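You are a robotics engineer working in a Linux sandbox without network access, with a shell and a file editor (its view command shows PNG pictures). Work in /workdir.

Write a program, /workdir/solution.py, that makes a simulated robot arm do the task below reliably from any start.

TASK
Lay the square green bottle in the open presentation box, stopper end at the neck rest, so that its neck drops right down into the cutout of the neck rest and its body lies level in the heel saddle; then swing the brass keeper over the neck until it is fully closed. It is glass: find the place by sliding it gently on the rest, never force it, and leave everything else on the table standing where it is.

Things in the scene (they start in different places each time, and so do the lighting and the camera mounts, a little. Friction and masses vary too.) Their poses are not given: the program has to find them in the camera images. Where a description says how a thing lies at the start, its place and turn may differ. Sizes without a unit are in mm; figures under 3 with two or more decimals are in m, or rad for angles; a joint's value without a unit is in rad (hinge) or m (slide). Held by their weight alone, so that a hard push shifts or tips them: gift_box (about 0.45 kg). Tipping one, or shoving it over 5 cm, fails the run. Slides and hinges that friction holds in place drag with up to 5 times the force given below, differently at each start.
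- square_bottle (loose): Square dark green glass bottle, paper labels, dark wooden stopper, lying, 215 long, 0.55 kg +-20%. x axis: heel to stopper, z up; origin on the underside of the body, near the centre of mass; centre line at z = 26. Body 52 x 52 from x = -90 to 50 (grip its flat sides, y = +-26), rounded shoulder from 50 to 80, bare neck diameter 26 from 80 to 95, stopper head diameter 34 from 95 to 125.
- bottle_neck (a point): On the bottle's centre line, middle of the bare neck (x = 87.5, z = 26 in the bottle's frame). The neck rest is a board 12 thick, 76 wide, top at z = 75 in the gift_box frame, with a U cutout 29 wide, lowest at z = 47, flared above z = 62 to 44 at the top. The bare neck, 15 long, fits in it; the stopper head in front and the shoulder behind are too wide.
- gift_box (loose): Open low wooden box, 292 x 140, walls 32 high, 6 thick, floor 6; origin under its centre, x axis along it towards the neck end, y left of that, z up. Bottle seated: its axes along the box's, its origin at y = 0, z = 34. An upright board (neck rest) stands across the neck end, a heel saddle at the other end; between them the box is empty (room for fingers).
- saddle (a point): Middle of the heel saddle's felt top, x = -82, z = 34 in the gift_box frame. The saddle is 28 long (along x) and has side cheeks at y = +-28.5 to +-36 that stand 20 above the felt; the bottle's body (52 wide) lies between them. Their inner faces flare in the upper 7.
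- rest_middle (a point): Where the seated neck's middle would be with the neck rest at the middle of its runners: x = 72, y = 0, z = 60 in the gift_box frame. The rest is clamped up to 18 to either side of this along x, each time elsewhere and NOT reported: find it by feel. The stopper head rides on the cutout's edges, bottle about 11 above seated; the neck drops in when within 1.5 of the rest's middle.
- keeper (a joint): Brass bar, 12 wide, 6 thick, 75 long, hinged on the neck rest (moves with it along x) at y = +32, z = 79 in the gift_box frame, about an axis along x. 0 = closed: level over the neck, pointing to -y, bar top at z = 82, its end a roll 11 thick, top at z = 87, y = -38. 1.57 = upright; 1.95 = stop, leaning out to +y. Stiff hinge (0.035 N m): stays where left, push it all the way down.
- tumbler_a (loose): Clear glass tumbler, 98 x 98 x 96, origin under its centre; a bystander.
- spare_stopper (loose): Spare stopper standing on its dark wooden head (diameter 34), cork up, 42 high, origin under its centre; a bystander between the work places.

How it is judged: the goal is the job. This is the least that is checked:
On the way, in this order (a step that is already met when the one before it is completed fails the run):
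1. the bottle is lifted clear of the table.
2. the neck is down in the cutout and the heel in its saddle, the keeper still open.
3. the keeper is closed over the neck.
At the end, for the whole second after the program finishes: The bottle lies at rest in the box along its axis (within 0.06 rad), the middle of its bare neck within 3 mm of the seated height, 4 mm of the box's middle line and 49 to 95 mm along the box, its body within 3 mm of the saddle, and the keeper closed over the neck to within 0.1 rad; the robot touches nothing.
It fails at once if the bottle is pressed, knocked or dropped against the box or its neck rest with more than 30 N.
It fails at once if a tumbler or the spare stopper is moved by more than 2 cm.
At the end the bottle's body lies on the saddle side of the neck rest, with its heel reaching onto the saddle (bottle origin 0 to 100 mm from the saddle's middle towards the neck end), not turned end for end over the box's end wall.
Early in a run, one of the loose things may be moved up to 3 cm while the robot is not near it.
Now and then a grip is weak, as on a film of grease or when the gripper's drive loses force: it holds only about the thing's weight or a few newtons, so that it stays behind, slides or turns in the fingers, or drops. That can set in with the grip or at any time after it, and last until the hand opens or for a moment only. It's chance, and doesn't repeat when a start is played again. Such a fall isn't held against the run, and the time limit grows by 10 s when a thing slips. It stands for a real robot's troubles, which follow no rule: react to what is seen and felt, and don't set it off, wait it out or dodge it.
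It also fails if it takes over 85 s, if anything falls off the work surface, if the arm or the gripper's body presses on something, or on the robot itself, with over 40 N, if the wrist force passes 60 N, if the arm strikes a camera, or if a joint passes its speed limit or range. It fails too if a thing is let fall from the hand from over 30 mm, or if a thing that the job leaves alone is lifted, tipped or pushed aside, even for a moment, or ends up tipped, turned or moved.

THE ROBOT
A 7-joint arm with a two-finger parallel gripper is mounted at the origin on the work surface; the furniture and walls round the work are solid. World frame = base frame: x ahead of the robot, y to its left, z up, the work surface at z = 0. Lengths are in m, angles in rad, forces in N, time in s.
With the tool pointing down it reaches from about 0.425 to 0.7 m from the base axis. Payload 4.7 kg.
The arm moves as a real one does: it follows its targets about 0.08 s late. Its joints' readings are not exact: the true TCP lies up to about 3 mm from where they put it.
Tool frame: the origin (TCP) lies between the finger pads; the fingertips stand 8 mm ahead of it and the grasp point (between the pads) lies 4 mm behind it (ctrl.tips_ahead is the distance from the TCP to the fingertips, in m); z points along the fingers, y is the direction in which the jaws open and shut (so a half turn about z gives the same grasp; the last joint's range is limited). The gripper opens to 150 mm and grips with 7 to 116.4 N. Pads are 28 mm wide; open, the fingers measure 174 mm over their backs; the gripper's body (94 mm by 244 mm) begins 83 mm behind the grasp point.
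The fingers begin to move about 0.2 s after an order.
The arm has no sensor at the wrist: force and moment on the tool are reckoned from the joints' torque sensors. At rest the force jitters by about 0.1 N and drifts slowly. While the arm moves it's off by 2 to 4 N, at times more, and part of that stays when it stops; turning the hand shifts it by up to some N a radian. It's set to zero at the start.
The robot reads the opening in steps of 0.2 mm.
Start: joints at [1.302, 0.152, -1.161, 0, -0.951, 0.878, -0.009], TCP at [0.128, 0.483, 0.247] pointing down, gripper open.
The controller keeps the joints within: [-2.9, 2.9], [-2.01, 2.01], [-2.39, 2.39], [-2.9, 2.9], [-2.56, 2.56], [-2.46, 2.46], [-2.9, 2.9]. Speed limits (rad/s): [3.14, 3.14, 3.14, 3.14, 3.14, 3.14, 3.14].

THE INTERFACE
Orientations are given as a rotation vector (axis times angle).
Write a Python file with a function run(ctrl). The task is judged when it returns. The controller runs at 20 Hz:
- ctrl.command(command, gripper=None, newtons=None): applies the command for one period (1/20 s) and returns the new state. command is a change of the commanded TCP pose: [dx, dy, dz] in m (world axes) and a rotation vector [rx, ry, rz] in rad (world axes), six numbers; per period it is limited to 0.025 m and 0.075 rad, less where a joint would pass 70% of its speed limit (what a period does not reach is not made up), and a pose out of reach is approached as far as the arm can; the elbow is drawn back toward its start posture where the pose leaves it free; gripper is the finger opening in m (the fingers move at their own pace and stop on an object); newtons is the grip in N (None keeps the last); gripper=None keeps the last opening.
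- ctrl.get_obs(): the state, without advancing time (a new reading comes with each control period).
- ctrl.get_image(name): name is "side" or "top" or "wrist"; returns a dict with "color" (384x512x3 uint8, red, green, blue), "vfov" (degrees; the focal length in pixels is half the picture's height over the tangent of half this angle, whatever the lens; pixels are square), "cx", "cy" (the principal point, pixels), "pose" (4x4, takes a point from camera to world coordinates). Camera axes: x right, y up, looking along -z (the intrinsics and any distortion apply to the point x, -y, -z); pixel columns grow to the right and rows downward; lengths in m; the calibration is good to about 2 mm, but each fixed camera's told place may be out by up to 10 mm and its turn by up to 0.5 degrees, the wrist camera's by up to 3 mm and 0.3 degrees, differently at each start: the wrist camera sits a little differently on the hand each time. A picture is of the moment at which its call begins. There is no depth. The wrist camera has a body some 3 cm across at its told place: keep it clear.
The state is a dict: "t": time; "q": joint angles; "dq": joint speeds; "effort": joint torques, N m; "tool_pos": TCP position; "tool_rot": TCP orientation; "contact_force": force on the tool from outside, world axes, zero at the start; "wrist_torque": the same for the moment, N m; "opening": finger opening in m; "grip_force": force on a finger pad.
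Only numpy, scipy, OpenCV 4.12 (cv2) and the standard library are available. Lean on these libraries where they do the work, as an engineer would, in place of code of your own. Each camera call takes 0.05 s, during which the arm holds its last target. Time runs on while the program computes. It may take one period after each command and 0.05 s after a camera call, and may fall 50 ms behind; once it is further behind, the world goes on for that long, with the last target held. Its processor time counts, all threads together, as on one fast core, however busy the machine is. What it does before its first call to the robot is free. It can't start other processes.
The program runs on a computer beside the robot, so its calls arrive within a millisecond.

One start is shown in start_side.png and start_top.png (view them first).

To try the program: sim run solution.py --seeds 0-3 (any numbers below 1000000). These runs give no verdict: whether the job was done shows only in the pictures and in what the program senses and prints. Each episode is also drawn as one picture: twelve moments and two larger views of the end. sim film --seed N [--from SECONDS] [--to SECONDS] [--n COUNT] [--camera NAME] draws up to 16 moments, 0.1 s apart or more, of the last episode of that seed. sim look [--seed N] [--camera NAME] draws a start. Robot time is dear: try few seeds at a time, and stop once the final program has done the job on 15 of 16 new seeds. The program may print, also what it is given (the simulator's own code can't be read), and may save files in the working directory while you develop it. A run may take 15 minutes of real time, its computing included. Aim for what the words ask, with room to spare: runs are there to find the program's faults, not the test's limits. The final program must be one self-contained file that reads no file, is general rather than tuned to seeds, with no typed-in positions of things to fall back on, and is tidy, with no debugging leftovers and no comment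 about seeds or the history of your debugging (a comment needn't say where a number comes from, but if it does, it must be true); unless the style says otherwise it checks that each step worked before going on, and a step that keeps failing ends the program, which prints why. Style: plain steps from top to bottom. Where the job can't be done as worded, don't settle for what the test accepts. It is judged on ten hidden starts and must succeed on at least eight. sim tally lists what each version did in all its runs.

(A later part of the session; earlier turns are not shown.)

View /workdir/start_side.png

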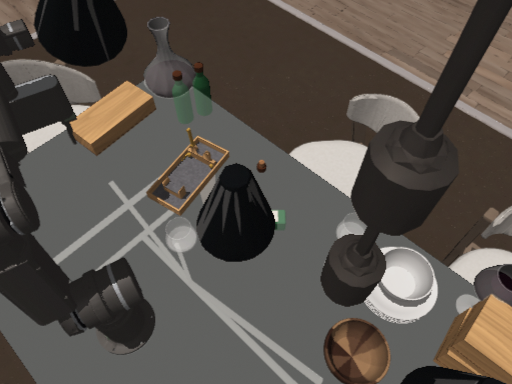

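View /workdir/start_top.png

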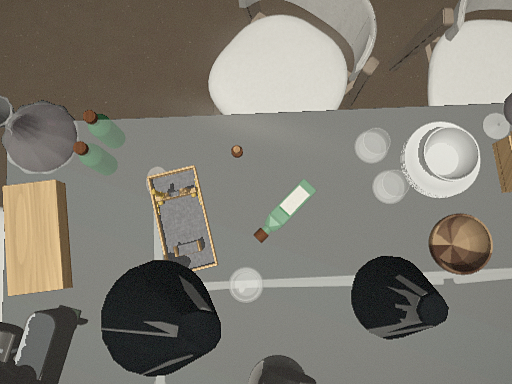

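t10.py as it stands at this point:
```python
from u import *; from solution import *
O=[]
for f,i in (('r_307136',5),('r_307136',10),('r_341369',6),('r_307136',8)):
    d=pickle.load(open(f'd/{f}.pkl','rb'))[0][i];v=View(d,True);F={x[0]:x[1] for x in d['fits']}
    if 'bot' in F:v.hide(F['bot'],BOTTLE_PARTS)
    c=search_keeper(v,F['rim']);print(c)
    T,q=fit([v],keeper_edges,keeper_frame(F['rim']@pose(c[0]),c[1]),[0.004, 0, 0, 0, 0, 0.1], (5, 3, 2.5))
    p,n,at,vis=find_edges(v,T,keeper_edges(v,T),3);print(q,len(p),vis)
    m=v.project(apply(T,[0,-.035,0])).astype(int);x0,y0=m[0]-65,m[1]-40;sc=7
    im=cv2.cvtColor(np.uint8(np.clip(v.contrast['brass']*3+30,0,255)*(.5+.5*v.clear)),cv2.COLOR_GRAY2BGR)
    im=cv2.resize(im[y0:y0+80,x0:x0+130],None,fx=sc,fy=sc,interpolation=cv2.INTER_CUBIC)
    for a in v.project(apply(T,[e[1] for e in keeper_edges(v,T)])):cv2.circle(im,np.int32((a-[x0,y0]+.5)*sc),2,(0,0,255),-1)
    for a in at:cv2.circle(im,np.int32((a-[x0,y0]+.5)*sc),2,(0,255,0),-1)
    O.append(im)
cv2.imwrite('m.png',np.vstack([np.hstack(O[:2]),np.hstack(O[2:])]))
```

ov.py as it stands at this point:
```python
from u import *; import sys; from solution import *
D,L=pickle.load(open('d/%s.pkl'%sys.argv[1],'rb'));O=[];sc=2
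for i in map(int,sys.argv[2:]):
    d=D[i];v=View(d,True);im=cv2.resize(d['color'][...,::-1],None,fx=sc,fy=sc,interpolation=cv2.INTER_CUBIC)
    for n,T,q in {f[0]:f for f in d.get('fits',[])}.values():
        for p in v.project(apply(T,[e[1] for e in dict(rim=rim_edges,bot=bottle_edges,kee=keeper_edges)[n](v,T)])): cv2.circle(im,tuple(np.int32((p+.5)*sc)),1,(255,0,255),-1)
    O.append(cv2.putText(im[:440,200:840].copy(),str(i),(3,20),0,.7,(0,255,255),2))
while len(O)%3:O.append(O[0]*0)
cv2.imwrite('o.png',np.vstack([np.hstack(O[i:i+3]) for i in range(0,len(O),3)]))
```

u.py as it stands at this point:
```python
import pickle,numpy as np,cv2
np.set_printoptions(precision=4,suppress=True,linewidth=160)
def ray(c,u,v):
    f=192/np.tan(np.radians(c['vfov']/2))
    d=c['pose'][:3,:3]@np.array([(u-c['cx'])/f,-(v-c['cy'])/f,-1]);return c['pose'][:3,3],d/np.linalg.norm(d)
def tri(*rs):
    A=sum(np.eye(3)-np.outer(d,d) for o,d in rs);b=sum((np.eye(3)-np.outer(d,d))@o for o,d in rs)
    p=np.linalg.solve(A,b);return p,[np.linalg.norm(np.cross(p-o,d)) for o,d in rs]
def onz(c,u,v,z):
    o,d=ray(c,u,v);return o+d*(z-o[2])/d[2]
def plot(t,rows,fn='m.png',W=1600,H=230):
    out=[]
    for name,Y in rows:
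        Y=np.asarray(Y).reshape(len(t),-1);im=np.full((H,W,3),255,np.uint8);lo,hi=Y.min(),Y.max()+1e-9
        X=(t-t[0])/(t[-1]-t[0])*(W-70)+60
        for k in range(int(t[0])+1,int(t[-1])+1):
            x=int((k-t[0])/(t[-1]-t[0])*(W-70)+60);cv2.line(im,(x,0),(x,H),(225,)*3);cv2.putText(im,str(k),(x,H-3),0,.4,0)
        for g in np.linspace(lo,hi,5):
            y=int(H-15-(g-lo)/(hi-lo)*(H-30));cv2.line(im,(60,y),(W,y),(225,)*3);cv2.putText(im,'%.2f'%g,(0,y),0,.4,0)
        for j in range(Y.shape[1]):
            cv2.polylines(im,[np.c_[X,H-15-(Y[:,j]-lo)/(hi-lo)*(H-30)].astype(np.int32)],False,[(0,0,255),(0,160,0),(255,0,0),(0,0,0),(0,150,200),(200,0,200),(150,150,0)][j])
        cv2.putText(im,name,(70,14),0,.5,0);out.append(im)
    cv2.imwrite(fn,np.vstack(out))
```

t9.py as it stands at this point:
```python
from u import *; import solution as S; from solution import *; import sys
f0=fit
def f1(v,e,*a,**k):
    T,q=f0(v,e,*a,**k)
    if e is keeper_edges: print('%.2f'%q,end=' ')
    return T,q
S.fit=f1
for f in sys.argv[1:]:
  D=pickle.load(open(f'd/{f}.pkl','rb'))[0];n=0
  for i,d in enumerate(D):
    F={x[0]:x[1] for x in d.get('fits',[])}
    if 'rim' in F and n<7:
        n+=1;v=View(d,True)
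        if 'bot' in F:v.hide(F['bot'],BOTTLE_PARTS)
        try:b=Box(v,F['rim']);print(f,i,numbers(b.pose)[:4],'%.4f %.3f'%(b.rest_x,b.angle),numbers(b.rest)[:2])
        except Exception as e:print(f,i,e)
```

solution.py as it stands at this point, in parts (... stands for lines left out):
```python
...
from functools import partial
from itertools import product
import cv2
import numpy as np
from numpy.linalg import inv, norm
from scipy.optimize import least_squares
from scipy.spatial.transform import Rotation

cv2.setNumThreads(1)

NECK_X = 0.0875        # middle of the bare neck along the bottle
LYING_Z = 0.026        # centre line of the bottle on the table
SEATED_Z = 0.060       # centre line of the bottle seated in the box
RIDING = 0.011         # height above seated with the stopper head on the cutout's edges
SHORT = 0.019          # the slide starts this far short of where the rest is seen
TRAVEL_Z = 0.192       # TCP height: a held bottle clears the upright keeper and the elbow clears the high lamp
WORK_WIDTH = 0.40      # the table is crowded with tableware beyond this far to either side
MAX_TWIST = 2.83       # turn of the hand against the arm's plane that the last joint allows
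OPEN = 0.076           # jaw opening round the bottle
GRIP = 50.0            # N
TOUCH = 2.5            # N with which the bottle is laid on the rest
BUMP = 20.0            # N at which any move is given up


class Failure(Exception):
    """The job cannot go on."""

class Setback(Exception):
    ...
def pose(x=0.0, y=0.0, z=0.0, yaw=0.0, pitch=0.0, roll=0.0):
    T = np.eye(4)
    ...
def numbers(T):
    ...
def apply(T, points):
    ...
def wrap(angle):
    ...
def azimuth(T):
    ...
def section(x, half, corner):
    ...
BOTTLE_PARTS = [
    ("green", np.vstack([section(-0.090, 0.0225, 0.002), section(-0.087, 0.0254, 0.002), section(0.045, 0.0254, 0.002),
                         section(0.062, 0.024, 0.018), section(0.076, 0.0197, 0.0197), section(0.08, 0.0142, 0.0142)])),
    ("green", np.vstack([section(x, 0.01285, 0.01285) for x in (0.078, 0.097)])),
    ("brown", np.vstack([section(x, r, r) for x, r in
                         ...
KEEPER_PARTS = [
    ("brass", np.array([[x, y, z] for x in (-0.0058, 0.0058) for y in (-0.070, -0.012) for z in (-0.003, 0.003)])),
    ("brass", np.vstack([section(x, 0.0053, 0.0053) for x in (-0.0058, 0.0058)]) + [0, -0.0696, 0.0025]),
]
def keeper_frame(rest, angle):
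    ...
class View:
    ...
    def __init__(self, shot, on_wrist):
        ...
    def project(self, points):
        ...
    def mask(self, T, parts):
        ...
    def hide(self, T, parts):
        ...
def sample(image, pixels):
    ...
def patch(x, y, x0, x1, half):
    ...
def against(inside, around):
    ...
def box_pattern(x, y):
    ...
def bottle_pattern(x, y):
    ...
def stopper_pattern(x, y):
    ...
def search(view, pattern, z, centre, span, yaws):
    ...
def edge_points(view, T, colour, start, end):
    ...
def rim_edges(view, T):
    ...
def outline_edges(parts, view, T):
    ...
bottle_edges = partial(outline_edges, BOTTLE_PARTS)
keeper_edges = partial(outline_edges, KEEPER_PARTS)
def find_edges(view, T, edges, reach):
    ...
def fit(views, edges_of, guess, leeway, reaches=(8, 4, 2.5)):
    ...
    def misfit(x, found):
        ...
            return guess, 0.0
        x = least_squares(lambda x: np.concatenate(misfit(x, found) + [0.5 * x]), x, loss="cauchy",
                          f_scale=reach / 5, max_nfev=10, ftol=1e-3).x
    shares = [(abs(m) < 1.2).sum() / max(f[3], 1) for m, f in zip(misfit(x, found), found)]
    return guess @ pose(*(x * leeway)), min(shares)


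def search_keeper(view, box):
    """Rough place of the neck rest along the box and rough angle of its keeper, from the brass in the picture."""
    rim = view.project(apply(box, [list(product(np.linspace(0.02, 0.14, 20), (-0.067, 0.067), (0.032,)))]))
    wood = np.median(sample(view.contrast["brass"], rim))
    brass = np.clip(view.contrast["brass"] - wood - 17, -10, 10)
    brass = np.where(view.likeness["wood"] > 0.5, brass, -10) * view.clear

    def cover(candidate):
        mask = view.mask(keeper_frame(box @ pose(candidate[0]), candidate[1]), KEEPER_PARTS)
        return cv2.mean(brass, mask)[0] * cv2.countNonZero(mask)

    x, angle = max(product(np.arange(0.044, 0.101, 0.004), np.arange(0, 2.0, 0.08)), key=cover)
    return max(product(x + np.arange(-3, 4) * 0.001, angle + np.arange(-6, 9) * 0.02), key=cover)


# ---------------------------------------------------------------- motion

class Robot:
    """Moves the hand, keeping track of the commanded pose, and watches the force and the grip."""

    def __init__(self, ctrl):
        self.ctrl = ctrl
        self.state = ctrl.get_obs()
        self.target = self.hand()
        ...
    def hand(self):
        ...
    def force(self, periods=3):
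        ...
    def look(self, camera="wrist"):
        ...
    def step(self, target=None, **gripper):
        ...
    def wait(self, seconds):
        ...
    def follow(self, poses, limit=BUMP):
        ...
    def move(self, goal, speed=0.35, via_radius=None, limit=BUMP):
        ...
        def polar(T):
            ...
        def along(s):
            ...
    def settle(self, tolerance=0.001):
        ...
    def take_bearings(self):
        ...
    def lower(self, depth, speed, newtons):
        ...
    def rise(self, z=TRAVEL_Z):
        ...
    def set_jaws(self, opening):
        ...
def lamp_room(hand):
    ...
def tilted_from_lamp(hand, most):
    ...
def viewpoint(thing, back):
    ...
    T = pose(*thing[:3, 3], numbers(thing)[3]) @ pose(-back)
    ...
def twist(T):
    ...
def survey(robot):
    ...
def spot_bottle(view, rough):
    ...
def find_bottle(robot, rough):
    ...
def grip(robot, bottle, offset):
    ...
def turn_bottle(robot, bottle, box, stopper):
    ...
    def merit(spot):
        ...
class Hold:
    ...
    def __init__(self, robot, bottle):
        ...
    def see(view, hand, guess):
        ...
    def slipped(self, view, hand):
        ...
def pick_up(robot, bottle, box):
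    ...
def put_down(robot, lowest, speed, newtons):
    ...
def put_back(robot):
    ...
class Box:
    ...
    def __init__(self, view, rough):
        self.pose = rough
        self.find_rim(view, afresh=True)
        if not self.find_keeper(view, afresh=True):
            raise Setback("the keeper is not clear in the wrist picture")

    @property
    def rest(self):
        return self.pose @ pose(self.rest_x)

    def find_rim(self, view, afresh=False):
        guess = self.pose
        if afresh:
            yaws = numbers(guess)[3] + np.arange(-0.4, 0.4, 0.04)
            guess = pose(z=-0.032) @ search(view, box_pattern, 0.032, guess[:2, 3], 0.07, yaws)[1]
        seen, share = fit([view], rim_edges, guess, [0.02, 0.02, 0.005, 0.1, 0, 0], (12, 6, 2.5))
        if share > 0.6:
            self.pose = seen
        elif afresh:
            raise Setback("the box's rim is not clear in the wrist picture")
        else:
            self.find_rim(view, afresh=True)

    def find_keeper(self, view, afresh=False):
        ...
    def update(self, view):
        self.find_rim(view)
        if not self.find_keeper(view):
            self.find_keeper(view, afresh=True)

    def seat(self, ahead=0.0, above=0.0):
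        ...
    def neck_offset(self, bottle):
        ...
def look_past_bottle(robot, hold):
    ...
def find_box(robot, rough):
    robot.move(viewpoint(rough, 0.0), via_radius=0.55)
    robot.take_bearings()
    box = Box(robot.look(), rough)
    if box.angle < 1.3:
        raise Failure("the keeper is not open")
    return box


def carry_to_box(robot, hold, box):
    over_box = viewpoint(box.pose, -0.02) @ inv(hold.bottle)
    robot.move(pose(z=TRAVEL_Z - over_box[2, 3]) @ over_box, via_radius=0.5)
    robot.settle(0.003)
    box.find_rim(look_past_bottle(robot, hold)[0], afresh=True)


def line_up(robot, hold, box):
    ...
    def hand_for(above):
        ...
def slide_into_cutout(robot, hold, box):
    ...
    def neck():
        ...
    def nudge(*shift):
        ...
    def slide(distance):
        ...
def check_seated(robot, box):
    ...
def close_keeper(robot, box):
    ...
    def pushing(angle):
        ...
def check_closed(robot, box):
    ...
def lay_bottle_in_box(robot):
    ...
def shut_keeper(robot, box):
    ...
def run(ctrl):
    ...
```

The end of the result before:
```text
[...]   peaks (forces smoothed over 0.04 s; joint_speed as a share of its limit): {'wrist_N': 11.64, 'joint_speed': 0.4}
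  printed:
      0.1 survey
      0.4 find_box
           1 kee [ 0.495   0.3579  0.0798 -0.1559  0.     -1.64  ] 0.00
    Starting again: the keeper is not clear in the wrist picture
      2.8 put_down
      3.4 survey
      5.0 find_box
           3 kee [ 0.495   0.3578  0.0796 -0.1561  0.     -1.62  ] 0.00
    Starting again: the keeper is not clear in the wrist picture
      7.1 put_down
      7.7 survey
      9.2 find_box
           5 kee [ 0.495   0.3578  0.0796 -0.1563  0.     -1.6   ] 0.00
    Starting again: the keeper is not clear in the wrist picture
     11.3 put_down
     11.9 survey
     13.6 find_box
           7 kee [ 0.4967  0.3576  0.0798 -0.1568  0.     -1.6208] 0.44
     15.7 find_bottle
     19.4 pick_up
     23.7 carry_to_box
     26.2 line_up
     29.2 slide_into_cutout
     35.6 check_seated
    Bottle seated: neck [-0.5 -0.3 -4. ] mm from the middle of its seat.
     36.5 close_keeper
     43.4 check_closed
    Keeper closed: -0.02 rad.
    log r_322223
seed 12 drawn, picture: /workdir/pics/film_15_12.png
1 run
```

```bash
cd /workdir; sed -i "s/for f,i in (.*/for f,i in (('r_324617',1),('r_324617',3),('r_322223',1),('r_322223',7)):/" t10.py; python3 t10.py; python3 ov.py r_324617 1 3 5
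```

View /workdir/m.png

View /workdir/o.png

```text
(np.float64(0.05600000000000001), np.float64(1.3))
0.0 0 0
(np.float64(0.040999999999999995), np.float64(1.6600000000000001))
0.0 0 0
(np.float64(0.08400000000000003), np.float64(1.6400000000000001))
0.0 7 25
(np.float64(0.08400000000000003), np.float64(1.6))
0.4444444444444444 13 27
```

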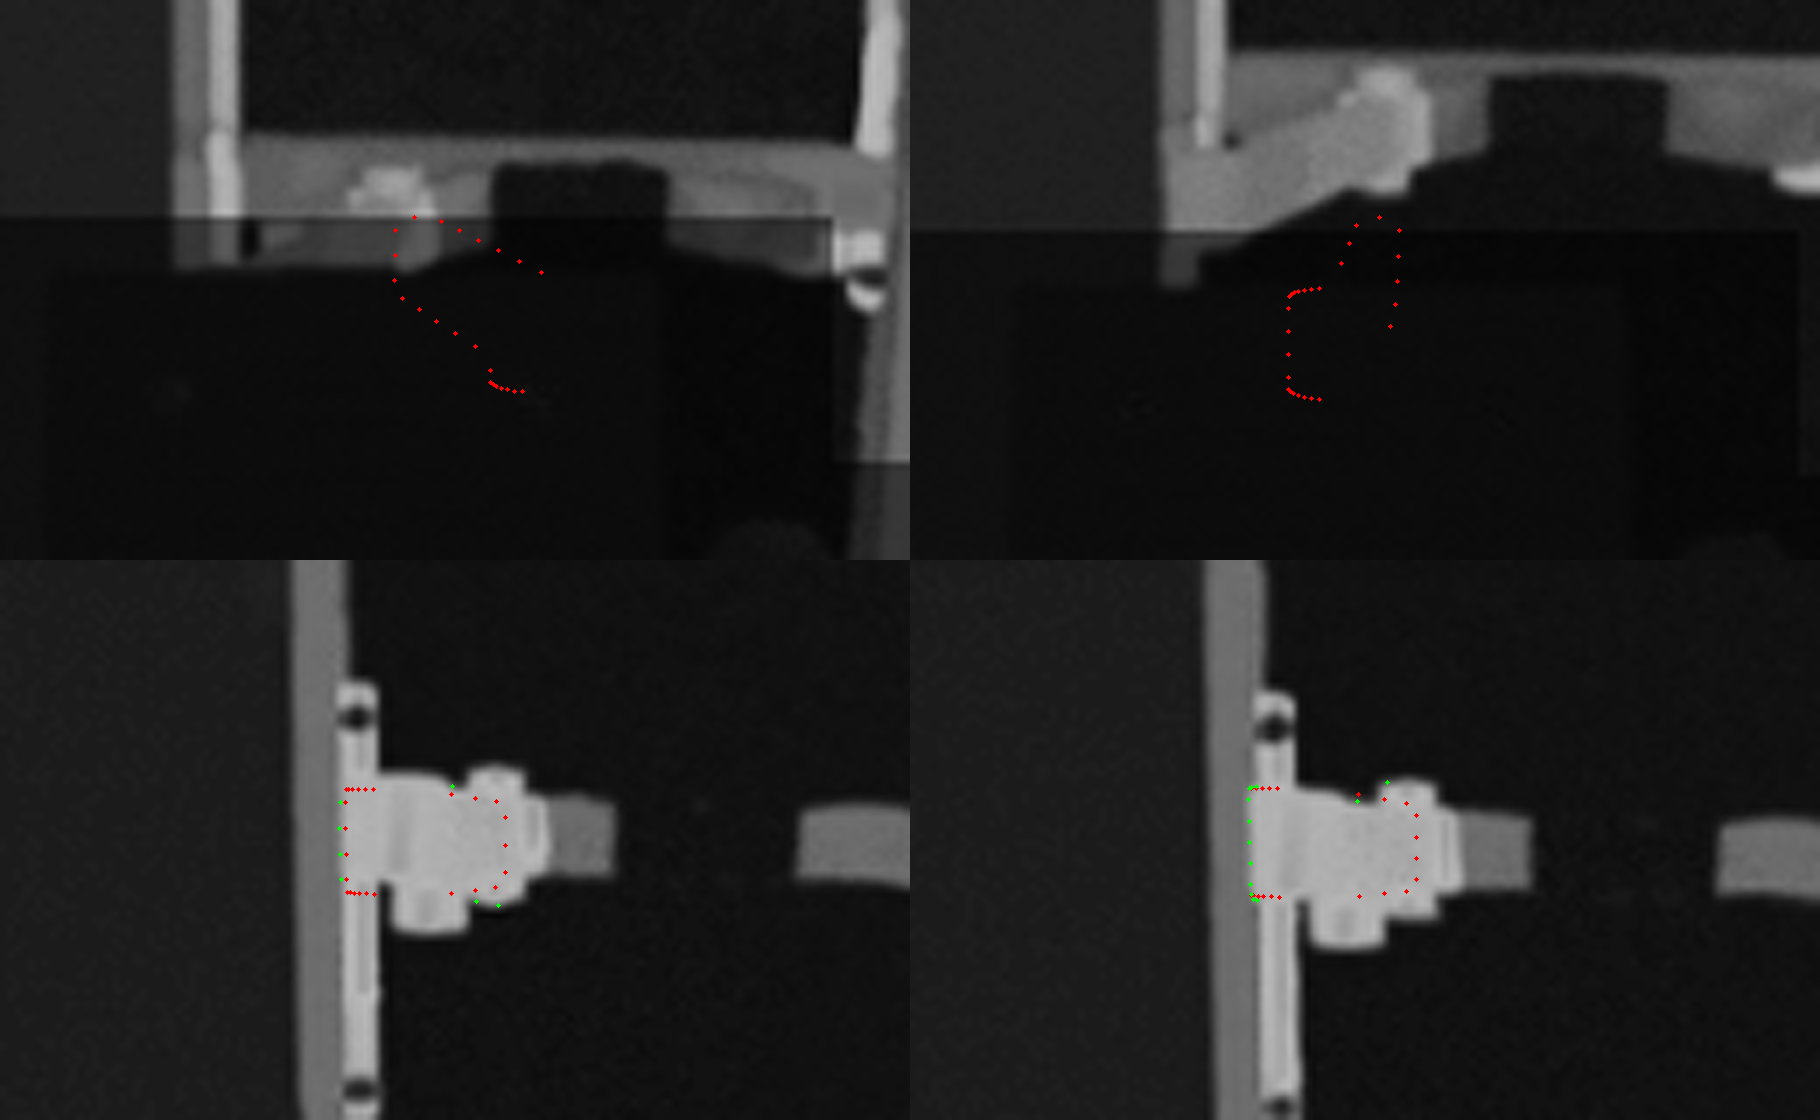

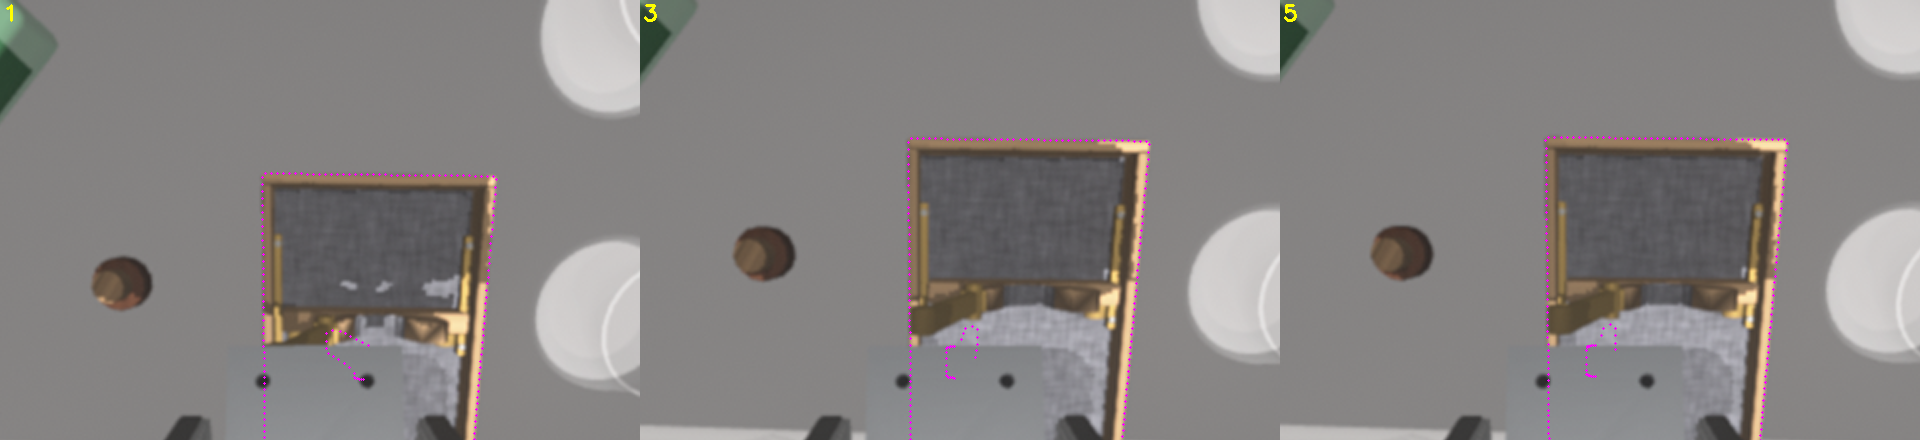

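```bash
cd /workdir; python3 - <<'E'
exec(open('ed.py').read())
rep('''        self.pose = rough
        self.find_rim(view, afresh=True)
        if not self.find_keeper(view, afresh=True):
            raise Setback("the keeper is not clear in the wrist picture")
''','''        self.pose = rough
        self.rest_x = self.angle = None
        self.find_rim(view, afresh=True)
''')
rep('''    box = Box(robot.look(), rough)
    if box.angle < 1.3:
        raise Failure("the keeper is not open")
''','''    box = Box(robot.look(), rough)
    robot.move(viewpoint(box.pose, 0.02))
    robot.settle(0.003)
    view = robot.look()
    box.find_rim(view)
    box.rest_x, box.angle = search_keeper(view, box.pose)
    if box.angle < 1.2:
        raise Setback("the keeper does not stand open")
''')
rep('''        if not self.find_keeper(view):
            self.find_keeper(view, afresh=True)
''','''        if not (self.find_keeper(view) or self.find_keeper(view, afresh=True)):
            raise Setback("the keeper is not clear in the wrist picture")
''')
save()
E
python3 mkdbg.py 0;  sim run dbg.py --seeds 49; python3 -c "
from u import *
D,L=pickle.load(open('d/r_322223.pkl','rb'))
from solution import *
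for i in range(7,len(D)):
  for f in D[i].get('fits',[]):print(i,f[0],numbers(f[1]),f[2])
"
```

```text
seed 49: ran (68.72 s, 1.47 s of it while the program computed)
  peaks (forces smoothed over 0.04 s; joint_speed as a share of its limit): {'wrist_N': 11.46, 'joint_speed': 0.37}
  printed:
      0.1 survey
      0.3 find_box
      4.9 find_bottle
     10.0 pick_up
     14.8 carry_to_box
     17.7 line_up
           9 kee [ 0.5343 -0.1417  0.0761  0.0651  0.     -1.6455] 0.17
           9 kee [ 0.5371 -0.1415  0.0761  0.0651 -0.     -1.44  ] 0.00
    Laying the bottle down as it is: the keeper is not clear in the wrist picture
     19.9 put_down
     24.8 check_seated
           10 bot [ 0.4288 -0.1809  0.063   0.0652 -0.0209  0.    ] 0.66
           10 kee [ 0.5319 -0.1417  0.076   0.0661  0.     -1.6407] 0.29
           10 kee [ 0.534  -0.1415  0.076   0.0661  0.     -1.46  ] 0.00
    Starting again: the keeper is not clear in the wrist picture
     25.7 put_down
     26.6 find_bottle
     29.7 pick_up
           14 bot [ 0.4297 -0.1813  0.0637  0.0663 -0.0542 -0.0374] 0.76
           14 bot [ 0.4297 -0.1816  0.0614  0.0687 -0.0736 -0.0376] 0.77
     34.9 carry_to_box
           16 bot [ 0.504  -0.1397  0.2092  0.0826 -0.0266 -0.0002] 0.69
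           16 rim [ 0.4391 -0.1805 -0.002   0.0681  0.      0.    ] 0.76
     36.3 line_up
           17 kee [ 0.5018 -0.1439  0.0764  0.0661  0.     -1.6   ] 0.00
           18 bot [ 0.4229 -0.1815  0.0857  0.0678 -0.0004 -0.0199] 0.78
     40.2 slide_into_cutout
     46.4 check_seated
    Bottle seated: neck [-1.4 -0.5  0. ] mm from the middle of its seat.
     47.4 close_keeper
     54.0 check_closed
           20 rim [ 0.4325 -0.1808 -0.0024  0.0693  0.      0.    ] 0.67
    Pushing the keeper again: the keeper stands 0.08 rad open
     55.3 close_keeper
     59.7 check_closed
           21 rim [ 0.4273 -0.1812 -0.0025  0.0689  0.      0.    ] 0.70
    Pushing the keeper again: the keeper stands 0.73 rad open
     61.0 close_keeper
     66.1 check_closed
           22 rim [ 0.4272 -0.1812 -0.0023  0.0697  0.      0.    ] 0.70
    Pushing the keeper again: the keeper stands 0.74 rad open
    Stopped: the keeper could not be closed
    log r_324617
seed 49 drawn, picture: /workdir/pics/film_16_49.png
1 run
7 rim [ 0.407   0.3394  0.0008 -0.1568  0.      0.    ] 1.0
7 kee [ 0.4967  0.3576  0.0798 -0.1568  0.     -1.6208] 0.4444444444444444
8 bot [ 0.4733 -0.1181  0.0248  0.5593  0.0545  0.    ] 0.9893617021276596
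9 bot [ 0.4728 -0.1185  0.0246  0.5601  0.0298  0.    ] 0.9787234042553191
9 bot [ 0.4728 -0.1186  0.026   0.5611  0.      0.    ] 0.978494623655914
10 bot [ 0.4732 -0.1189  0.0232  0.5615 -0.0007  0.    ] 1.0
11 bot [ 0.473  -0.1188  0.0254  0.5617  0.     -0.0008] 1.0
11 bot [ 0.4729 -0.1188  0.0259  0.5617  0.0041 -0.0008] 1.0
12 bot [ 0.4728 -0.1188  0.0439  0.5613 -0.0005 -0.0013] 0.9805825242718447
13 bot [ 0.4254  0.3382  0.1926 -0.1582 -0.012   0.0011] 0.941747572815534
13 rim [ 0.407   0.3394  0.0009 -0.1564  0.      0.    ] 1.0
14 bot [ 0.3865  0.3432  0.1021 -0.1571  0.0104  0.0004] 0.941747572815534
14 rim [ 0.407   0.3392 -0.     -0.1579  0.      0.    ] 0.9444444444444444
14 kee [ 0.4972  0.3572  0.079  -0.1579  0.     -1.6269] 0.6792452830188679
15 bot [ 0.4048  0.3394  0.0569 -0.1577  0.0063  0.    ] 1.0
15 rim [ 0.4071  0.3393  0.0004 -0.1576  0.      0.    ] 0.9504132231404959
15 kee [ 0.4967  0.3575  0.0794 -0.1576  0.     -1.6226] 0.65625
16 rim [ 0.4071  0.3391  0.0002 -0.1581  0.      0.    ] 1.0
16 kee [ 0.4971  0.3572  0.0792 -0.1581  0.      0.0175] 0.9154929577464789
```

```bash
cd /workdir; python3 ov.py r_324617 2 8 9 10 16 17 18 20 21; sed -i "s/for f,i in (.*/for f,i in (('r_324617',9),('r_324617',10),('r_324617',17),('r_324617',18)):/" t10.py; python3 t10.py; python3 -c "
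from u import *
D,L=pickle.load(open('d/r_324617.pkl','rb'))
from solution import *
for i in range(1,len(D)):
  for f in D[i].get('fits',[]):print(i,f[0],numbers(f[1]),f[2])
"
```

View /workdir/o.png

View /workdir/m.png

```text
(np.float64(0.06800000000000002), np.float64(1.44))
0.0 12 38
(np.float64(0.06500000000000002), np.float64(1.46))
0.0 13 28
(np.float64(0.09100000000000004), np.float64(1.9))
0.6557377049180327 40 60
1 rim [ 0.4708 -0.1781 -0.0026  0.0666  0.      0.    ] 1.0
2 rim [ 0.4711 -0.1783 -0.003   0.0692  0.      0.    ] 1.0
3 bot [0.6252 0.1063 0.0226 2.4568 0.03   0.    ] 1.0
4 bot [0.6259 0.1057 0.0226 2.4568 0.0003 0.    ] 1.0
4 bot [0.6259 0.1057 0.026  2.4569 0.     0.    ] 1.0
5 bot [ 0.6264  0.1048  0.0235  2.4537  0.0017 -0.    ] 1.0
6 bot [0.6271 0.1058 0.0247 2.4525 0.     0.0007] 0.9805825242718447
6 bot [ 0.6272  0.1057  0.023   2.4524 -0.0175  0.0007] 0.9805825242718447
7 bot [ 0.6264  0.1063  0.0413  2.4569 -0.0159  0.0039] 0.9805825242718447
8 bot [ 0.503  -0.1376  0.1917  0.0693 -0.0293 -0.0005] 0.96
8 rim [ 0.4713 -0.1787 -0.0033  0.0712  0.      0.    ] 1.0
9 bot [ 0.4297 -0.1807  0.094   0.0743 -0.0212 -0.0447] 0.8118811881188119
9 rim [ 0.4713 -0.1779 -0.0029  0.0651  0.      0.    ] 0.9292035398230089
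9 kee [ 0.5343 -0.1417  0.0761  0.0651  0.     -1.6455] 0.16666666666666666
9 kee [ 0.5371 -0.1415  0.0761  0.0651 -0.     -1.44  ] 0.0
10 bot [ 0.4288 -0.1809  0.063   0.0652 -0.0209  0.    ] 0.66
10 rim [ 0.4713 -0.1777 -0.003   0.0661  0.      0.    ] 0.94
10 kee [ 0.5319 -0.1417  0.076   0.0661  0.     -1.6407] 0.2857142857142857
10 kee [ 0.534  -0.1415  0.076   0.0661  0.     -1.46  ] 0.0
11 bot [ 0.4297 -0.1812  0.0596  0.0614 -0.0527  0.    ] 0.8404255319148937
12 bot [ 0.4295 -0.1808  0.0608  0.061  -0.0544  0.    ] 0.8602150537634409
13 bot [ 0.4294 -0.1809  0.0635  0.064  -0.0527 -0.0001] 0.8043478260869565
14 bot [ 0.4297 -0.1813  0.0637  0.0663 -0.0542 -0.0374] 0.7572815533980582
14 bot [ 0.4297 -0.1816  0.0614  0.0687 -0.0736 -0.0376] 0.7669902912621359
15 bot [ 0.4282 -0.1811  0.0795  0.0604 -0.0725 -0.037 ] 0.8058252427184466
16 bot [ 0.504  -0.1397  0.2092  0.0826 -0.0266 -0.0002] 0.6868686868686869
16 rim [ 0.4391 -0.1805 -0.002   0.0681  0.      0.    ] 0.7586206896551724
17 bot [ 0.3981 -0.1839  0.0814  0.0555 -0.0325 -0.0451] 0.9705882352941176
17 rim [ 0.439  -0.1801 -0.0026  0.0661  0.      0.    ] 0.923728813559322
17 kee [ 0.5018 -0.1439  0.0764  0.0661  0.     -1.6   ] 0.0
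17 kee [ 0.5275 -0.1422  0.0764  0.0661 -0.     -1.9019] 0.6557377049180327
18 bot [ 0.4229 -0.1815  0.0857  0.0678 -0.0004 -0.0199] 0.7766990291262136
18 rim [ 0.439  -0.1802 -0.0027  0.0663  0.      0.    ] 0.918918918918919
18 kee [ 0.5268 -0.1423  0.0763  0.0663  0.     -1.9024] 0.7634408602150538
19 bot [ 0.4402 -0.1806  0.0565  0.0694 -0.0064  0.    ] 0.8867924528301887
19 rim [ 0.439  -0.1799 -0.0029  0.0657  0.      0.    ] 0.9318181818181818
19 kee [ 0.5267 -0.1421  0.0761  0.0657  0.     -1.8931] 0.7619047619047619
20 rim [ 0.4325 -0.1808 -0.0024  0.0693  0.      0.    ] 0.6692913385826772
20 kee [ 0.5272 -0.1422  0.0766  0.0693  0.     -0.0811] 0.8064516129032258
21 rim [ 0.4273 -0.1812 -0.0025  0.0689  0.      0.    ] 0.704
21 kee [ 0.5264 -0.1423  0.0765  0.0689  0.     -0.7337] 0.6290322580645161
22 rim [ 0.4272 -0.1812 -0.0023  0.0697  0.      0.    ] 0.7016129032258065
22 kee [ 0.5262 -0.1422  0.0767  0.0697  0.     -0.7356] 0.5967741935483871
Traceback (most recent call last):
  File "/workdir/t10.py", line 11, in <module>
    im=cv2.resize(im[y0:y0+80,x0:x0+130],None,fx=sc,fy=sc,interpolation=cv2.INTER_CUBIC)
cv2.error: OpenCV(4.12.0) /io/opencv/modules/imgproc/src/resize.cpp:4208: error: (-215:Assertion failed) !ssize.empty() in function 'resize'
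```

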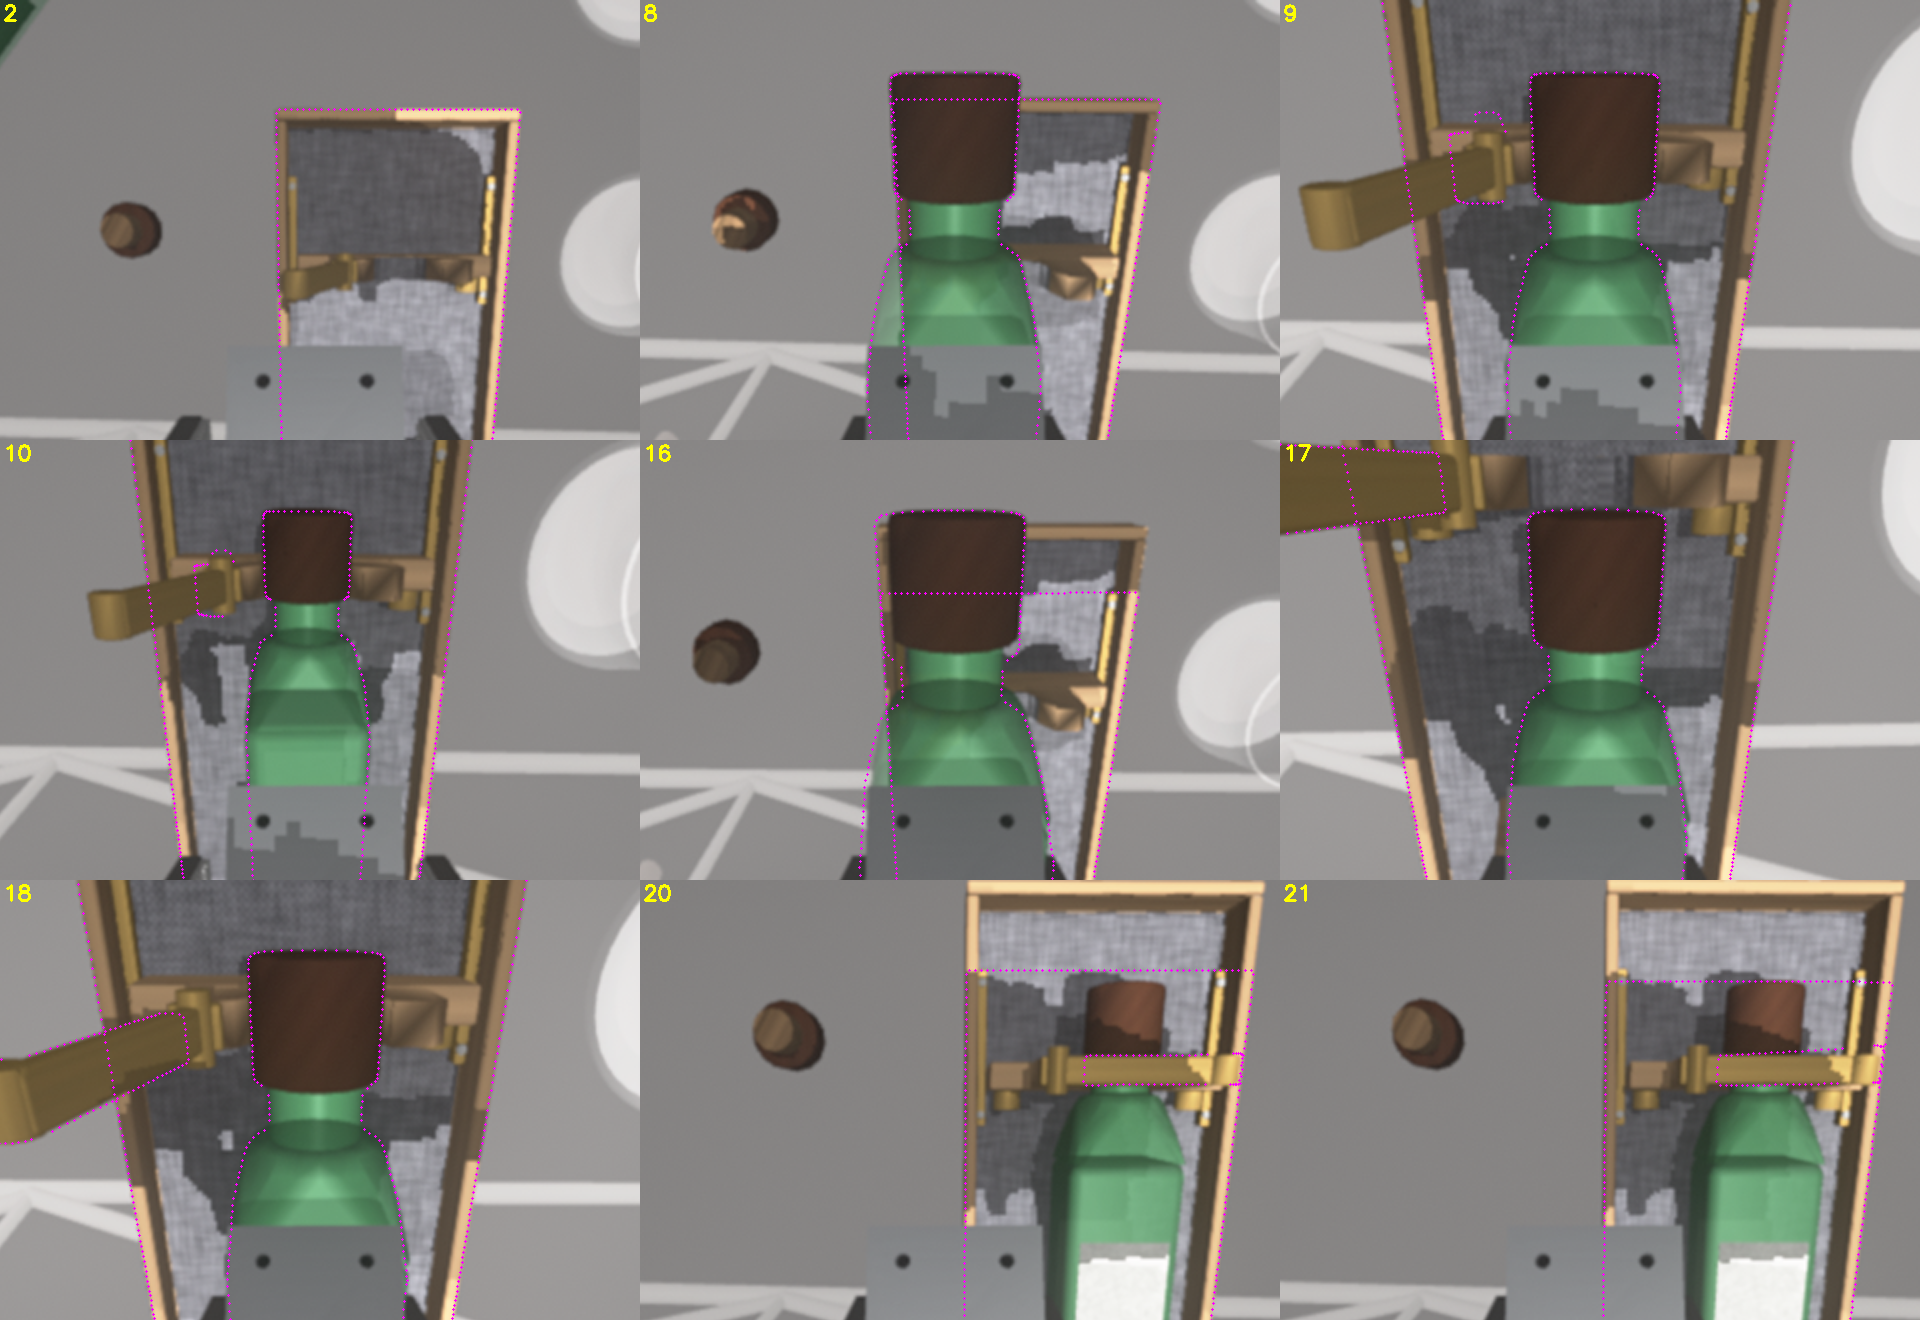

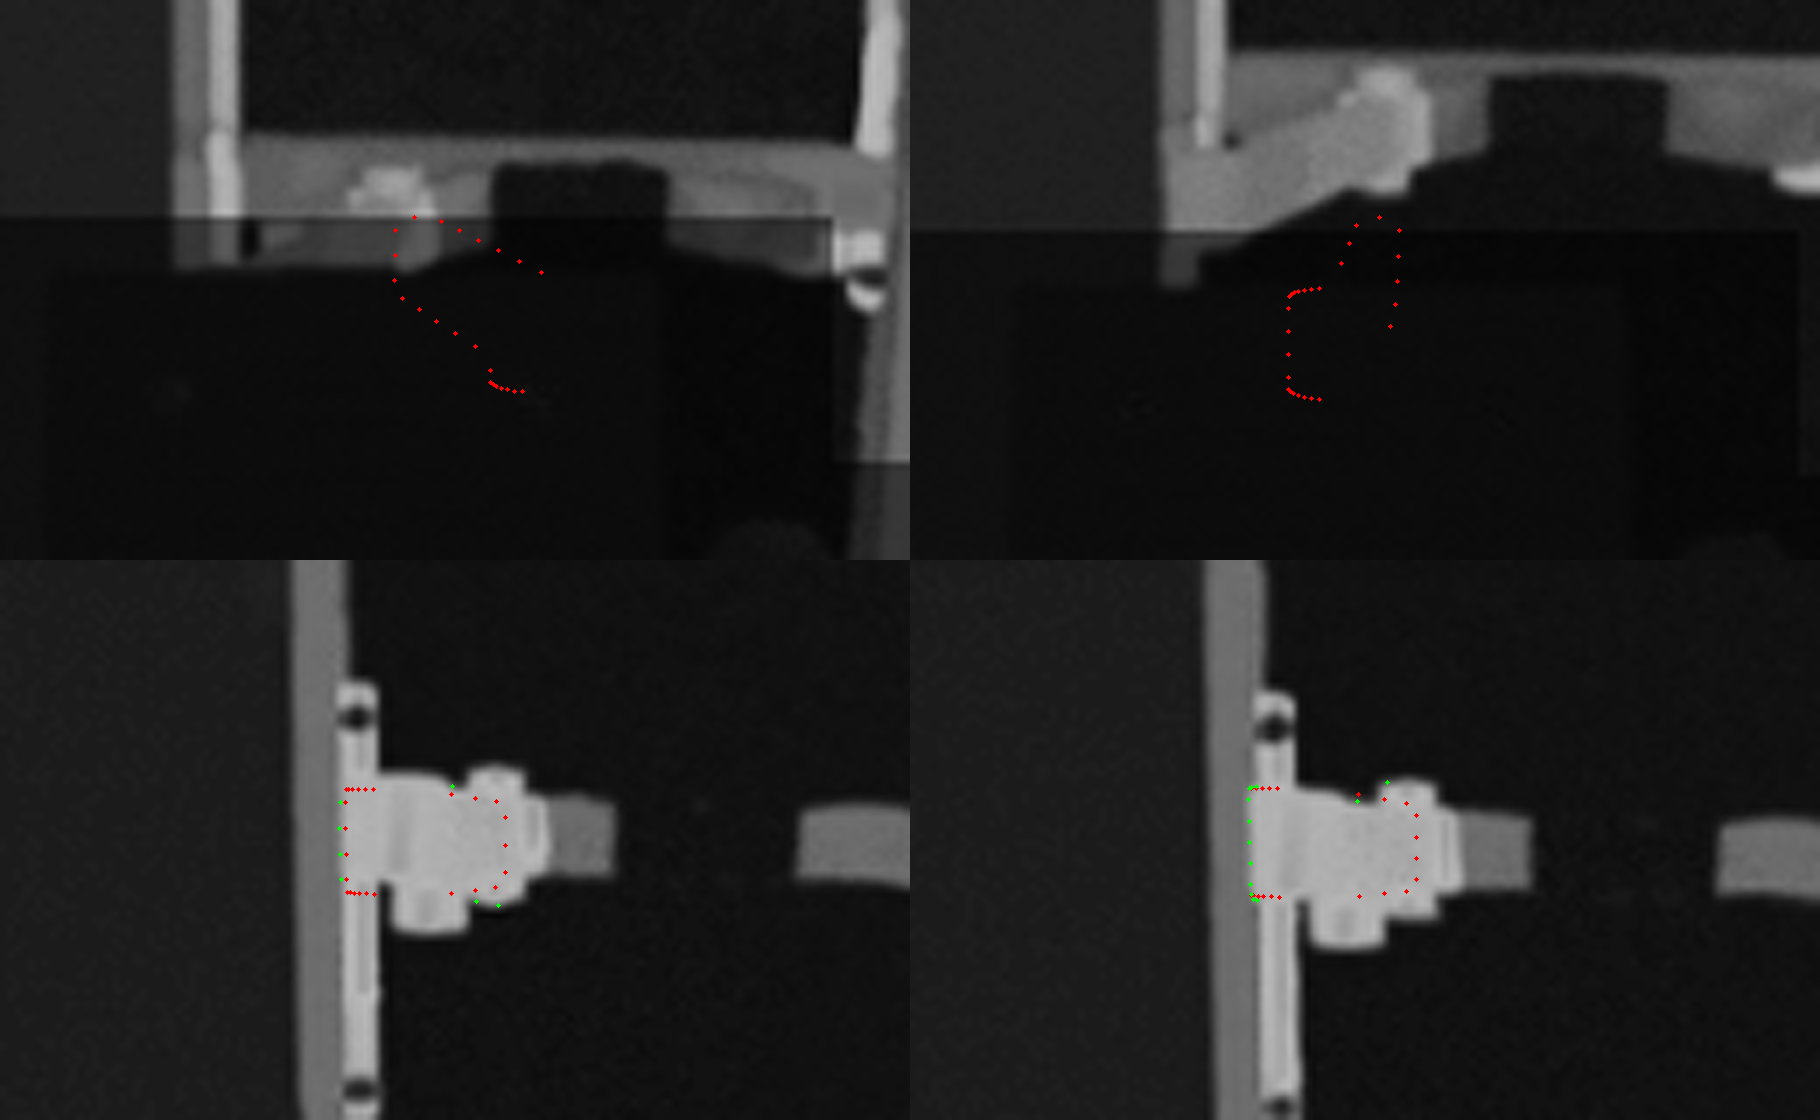

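```bash
cd /workdir; python3 - <<'E'
exec(open('ed.py').read())
between("def search_keeper","\n\n# ---------------------------------------------------------------- motion",'''def search_keeper(view, box, angles):
    """Rough place of the neck rest along the box and rough angle of its keeper: the best supported outline."""
    places = REST_X + np.arange(-0.035, 0.0351, 0.001)
    shifts = np.outer(places - REST_X, box[:3, 0])[:, None]
    scores = []
    for angle in angles:
        T = keeper_frame(box @ pose(REST_X), angle)
        _, points, normals = map(np.array, zip(*keeper_edges(view, T)))
        at = view.project(apply(T, points) + shifts)
        inside, outside = (sample(view.contrast["brass"], at + side * normals) for side in (-2, 2))
        brass = np.clip(inside - outside, 0, 25) * np.clip((inside - 30) / 12, 0, 1)
        scores.append(((brass - 6) * sample(view.clear, at)).sum(axis=1))
    i, j = np.unravel_index(np.argmax(scores), np.shape(scores))
    return places[j], angles[i]
''')
rep("LYING_Z = 0.026 ","REST_X = 0.072         # neck rest at the middle of its runners, along the box\nLYING_Z = 0.026 ")
rep("TOUCH = 2.5 ","KEEPER_OPEN = np.arange(1.3, 2.0, 0.025)   # angles at which the keeper is looked for\nKEEPER_SHUT = np.arange(0.0, 0.4, 0.05)\nTOUCH = 2.5 ")
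between("    def find_rim","    def seat(",'''    def find_rim(self, view):
        """Refine the box's pose; if its rim is not all where it was, search round about."""
        def refine(guess):
            return fit([view], rim_edges, guess, [0.02, 0.02, 0.005, 0.1, 0, 0], (12, 6, 2.5))

        fits = [refine(self.pose)]
        if fits[0][1] < 0.88:
            yaws = numbers(self.pose)[3] + np.arange(-0.4, 0.4, 0.04)
            fits.append(refine(pose(z=-0.032) @ search(view, box_pattern, 0.032, self.pose[:2, 3], 0.07, yaws)[1]))
        seen, share = max(fits, key=lambda result: result[1])
        if share < 0.6:
            raise Setback("the box's rim is not clear in the wrist picture")
        self.pose = seen

    def find_keeper(self, view, angles):
        rest_x, angle = search_keeper(view, self.pose, angles)
        guess = keeper_frame(self.pose @ pose(rest_x), angle)
        seen, share = fit([view], keeper_edges, guess, [0.004, 0, 0, 0, 0, 0.1], (4, 2.5))
        if share < 0.35:
            raise Setback("the keeper is not where it should be in the wrist picture")
        change = numbers(inv(guess) @ seen)
        self.rest_x, self.angle = rest_x + change[0], angle - change[5]

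    def update(self, view, angles=KEEPER_OPEN):
        self.find_rim(view)
        self.find_keeper(view, angles)

''')
rep('''        self.pose = rough
        self.rest_x = self.angle = None
        self.find_rim(view, afresh=True)
''','''        self.pose = pose(z=-rough[2, 3]) @ rough
        self.rest_x = self.angle = None
        self.find_rim(view)
''')
rep('''search_keeper(view, box.pose)
    if box.angle < 1.2:
        raise Setback("the keeper does not stand open")
''','''search_keeper(view, box.pose, KEEPER_OPEN)
''')
rep("[0], afresh=True)","[0])")
rep('''    view = robot.look()
    box.find_rim(view)
    if not box.find_keeper(view, afresh=True):
        raise Setback("the keeper is not clear in the wrist picture")
''','''    box.update(robot.look(), KEEPER_SHUT)
''')
save()
E
cat > t9.py <<'E'
from u import *; import solution as S; from solution import *; import sys,time
f0=fit
def f1(v,e,*a,**k):
    T,q=f0(v,e,*a,**k)
    print('%.2f'%q,end=' ')
    return T,q
S.fit=f1
for f in sys.argv[1:]:
  D=pickle.load(open(f'd/{f}.pkl','rb'))[0];T0=None
  for i,d in enumerate(D):
    F={x[0]:x[1] for x in d.get('fits',[])}
    if 'rim' in F:
        v=View(d,True);T0=F['rim'] if T0 is None else T0
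        if 'bot' in F:v.hide(F['bot'],BOTTLE_PARTS)
        shut='kee' in F and 'bot' not in F and d['obs']['t']>25;t=time.process_time()
        try:
            b=Box(v,T0);c=search_keeper(v,b.pose,KEEPER_SHUT if shut else KEEPER_OPEN);print(np.array(c),end=' ');b.find_keeper(v,KEEPER_SHUT if shut else KEEPER_OPEN);print(f,i,numbers(b.pose)[:4],'%.4f %.3f'%(b.rest_x,b.angle),numbers(b.rest)[:2],'%.2f'%(time.process_time()-t))
        except Exception as e:print(f,i,e)
E
python3 t9.py r_324617 r_322223 r_346225 r_341369 r_307136
```

```text
1.00 [0.1   1.825] 0.00 r_324617 1 the keeper is not where it should be in the wrist picture
1.00 [0.09 1.85] 0.00 r_324617 2 the keeper is not where it should be in the wrist picture
1.00 [0.037 1.3  ] 0.00 r_324617 8 the keeper is not where it should be in the wrist picture
0.93 [0.058 1.9  ] 0.76 r_324617 9 [ 0.4708 -0.1779 -0.0028  0.0652] 0.0583 1.899 [ 0.5289 -0.1741] 0.11
0.94 [0.058 1.875] 0.78 r_324617 10 [ 0.4708 -0.1778 -0.003   0.0662] 0.0583 1.891 [ 0.529  -0.1739] 0.10
1.00 [0.105 1.8  ] 0.00 r_324617 16 the keeper is not where it should be in the wrist picture
0.93 [0.059 1.9  ] 0.66 r_324617 17 [ 0.4708 -0.178  -0.0026  0.0659] 0.0590 1.902 [ 0.5296 -0.1741] 0.13
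0.93 [0.058 1.9  ] 0.76 r_324617 18 [ 0.4707 -0.1781 -0.0027  0.0664] 0.0583 1.902 [ 0.5289 -0.1742] 0.11
0.93 [0.058 1.875] 0.73 r_324617 19 [ 0.4708 -0.1778 -0.0029  0.0659] 0.0582 1.892 [ 0.5289 -0.174 ] 0.10
1.00 [0.059 0.   ] 0.81 r_324617 20 [ 0.4708 -0.1782 -0.0024  0.0697] 0.0587 0.078 [ 0.5294 -0.1741] 0.04
1.00 [0.059 0.   ] 0.77 r_324617 21 [ 0.4708 -0.1781 -0.0023  0.0699] 0.0588 0.077 [ 0.5295 -0.174 ] 0.04
1.00 [0.059 0.   ] 0.81 r_324617 22 [ 0.4709 -0.1782 -0.0023  0.0696] 0.0588 0.080 [ 0.5295 -0.1741] 0.04
1.00 [0.09 1.65] 0.40 r_322223 1 [ 0.407   0.3393  0.0008 -0.1558] 0.0904 1.648 [0.4963 0.3252] 0.09
1.00 [0.09  1.625] 0.41 r_322223 3 [ 0.4071  0.3393  0.0006 -0.156 ] 0.0905 1.628 [0.4964 0.3252] 0.10
1.00 [0.09  1.625] 0.44 r_322223 5 [ 0.4071  0.3393  0.0006 -0.1562] 0.0907 1.626 [0.4967 0.3252] 0.09
1.00 [0.085 1.625] 0.44 r_322223 7 [ 0.407   0.3394  0.0008 -0.1566] 0.0857 1.620 [0.4916 0.326 ] 0.09
1.00 [0.086 1.625] 0.00 r_322223 13 the keeper is not where it should be in the wrist picture
0.94 [0.086 1.625] 0.68 r_322223 14 [ 0.407   0.3392 -0.     -0.1579] 0.0863 1.627 [0.4922 0.3256] 0.10
0.95 [0.086 1.625] 0.66 r_322223 15 [ 0.4072  0.3392  0.0004 -0.1561] 0.0856 1.623 [0.4918 0.3259] 0.10
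1.00 [0.086 0.   ] 0.92 r_322223 16 [ 0.407   0.3392  0.0002 -0.1582] 0.0861 -0.018 [0.4921 0.3256] 0.04
0.95 [0.088 1.85 ] 0.71 r_346225 9 [ 0.5582 -0.1084 -0.0017 -0.2371] 0.0881 1.864 [ 0.6439 -0.1291] 0.09
0.96 [0.088 1.85 ] 0.73 r_346225 10 [ 0.5583 -0.109  -0.0018 -0.2381] 0.0888 1.870 [ 0.6445 -0.1299] 0.10
0.96 [0.088 1.85 ] 0.71 r_346225 11 [ 0.5585 -0.1088 -0.0018 -0.2382] 0.0879 1.869 [ 0.6439 -0.1295] 0.10
1.00 [0.088 0.05 ] 0.87 r_346225 12 [ 0.5582 -0.1087 -0.0018 -0.2364] 0.0886 -0.008 [ 0.6443 -0.1294] 0.05
0.95 [0.072 1.725] 0.74 r_341369 11 [ 0.5214  0.3819 -0.0012 -0.1311] 0.0717 1.724 [0.5925 0.3726] 0.09
0.94 [0.072 1.725] 0.65 r_341369 12 [ 0.5214  0.3819 -0.0015 -0.1296] 0.0727 1.725 [0.5935 0.3725] 0.11
0.96 [0.072 1.725] 0.63 r_341369 13 [ 0.5217  0.3818 -0.0013 -0.1302] 0.0716 1.724 [0.5927 0.3726] 0.09
1.00 [0.072 0.   ] 0.89 r_341369 14 [ 0.5215  0.382  -0.0016 -0.1308] 0.0721 -0.017 [0.5929 0.3726] 0.07
1.00 [0.072 0.   ] 0.85 r_341369 15 [ 0.5209  0.3819 -0.0009 -0.1315] 0.0714 -0.004 [0.5917 0.3725] 0.06
1.00 [0.071 0.   ] 0.94 r_341369 16 [ 0.5218  0.3818 -0.0015 -0.13  ] 0.0712 0.012 [0.5924 0.3726] 0.06
0.97 [0.072 0.   ] 0.81 r_341369 17 [ 0.5221  0.3821  0.0001 -0.1281] 0.0715 0.023 [0.5929 0.373 ] 0.04
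0.94 [0.074 1.675] 0.69 r_307136 6 [ 0.4683 -0.1419 -0.0036  0.0507] 0.0748 1.693 [ 0.5431 -0.1382] 0.13
0.93 [0.075 1.7  ] 0.71 r_307136 7 [ 0.4683 -0.1423 -0.0035  0.0508] 0.0754 1.695 [ 0.5436 -0.1385] 0.11
0.98 [0.075 1.675] 0.66 r_307136 8 [ 0.4679 -0.1421 -0.0033  0.0498] 0.0752 1.690 [ 0.5431 -0.1383] 0.10
```

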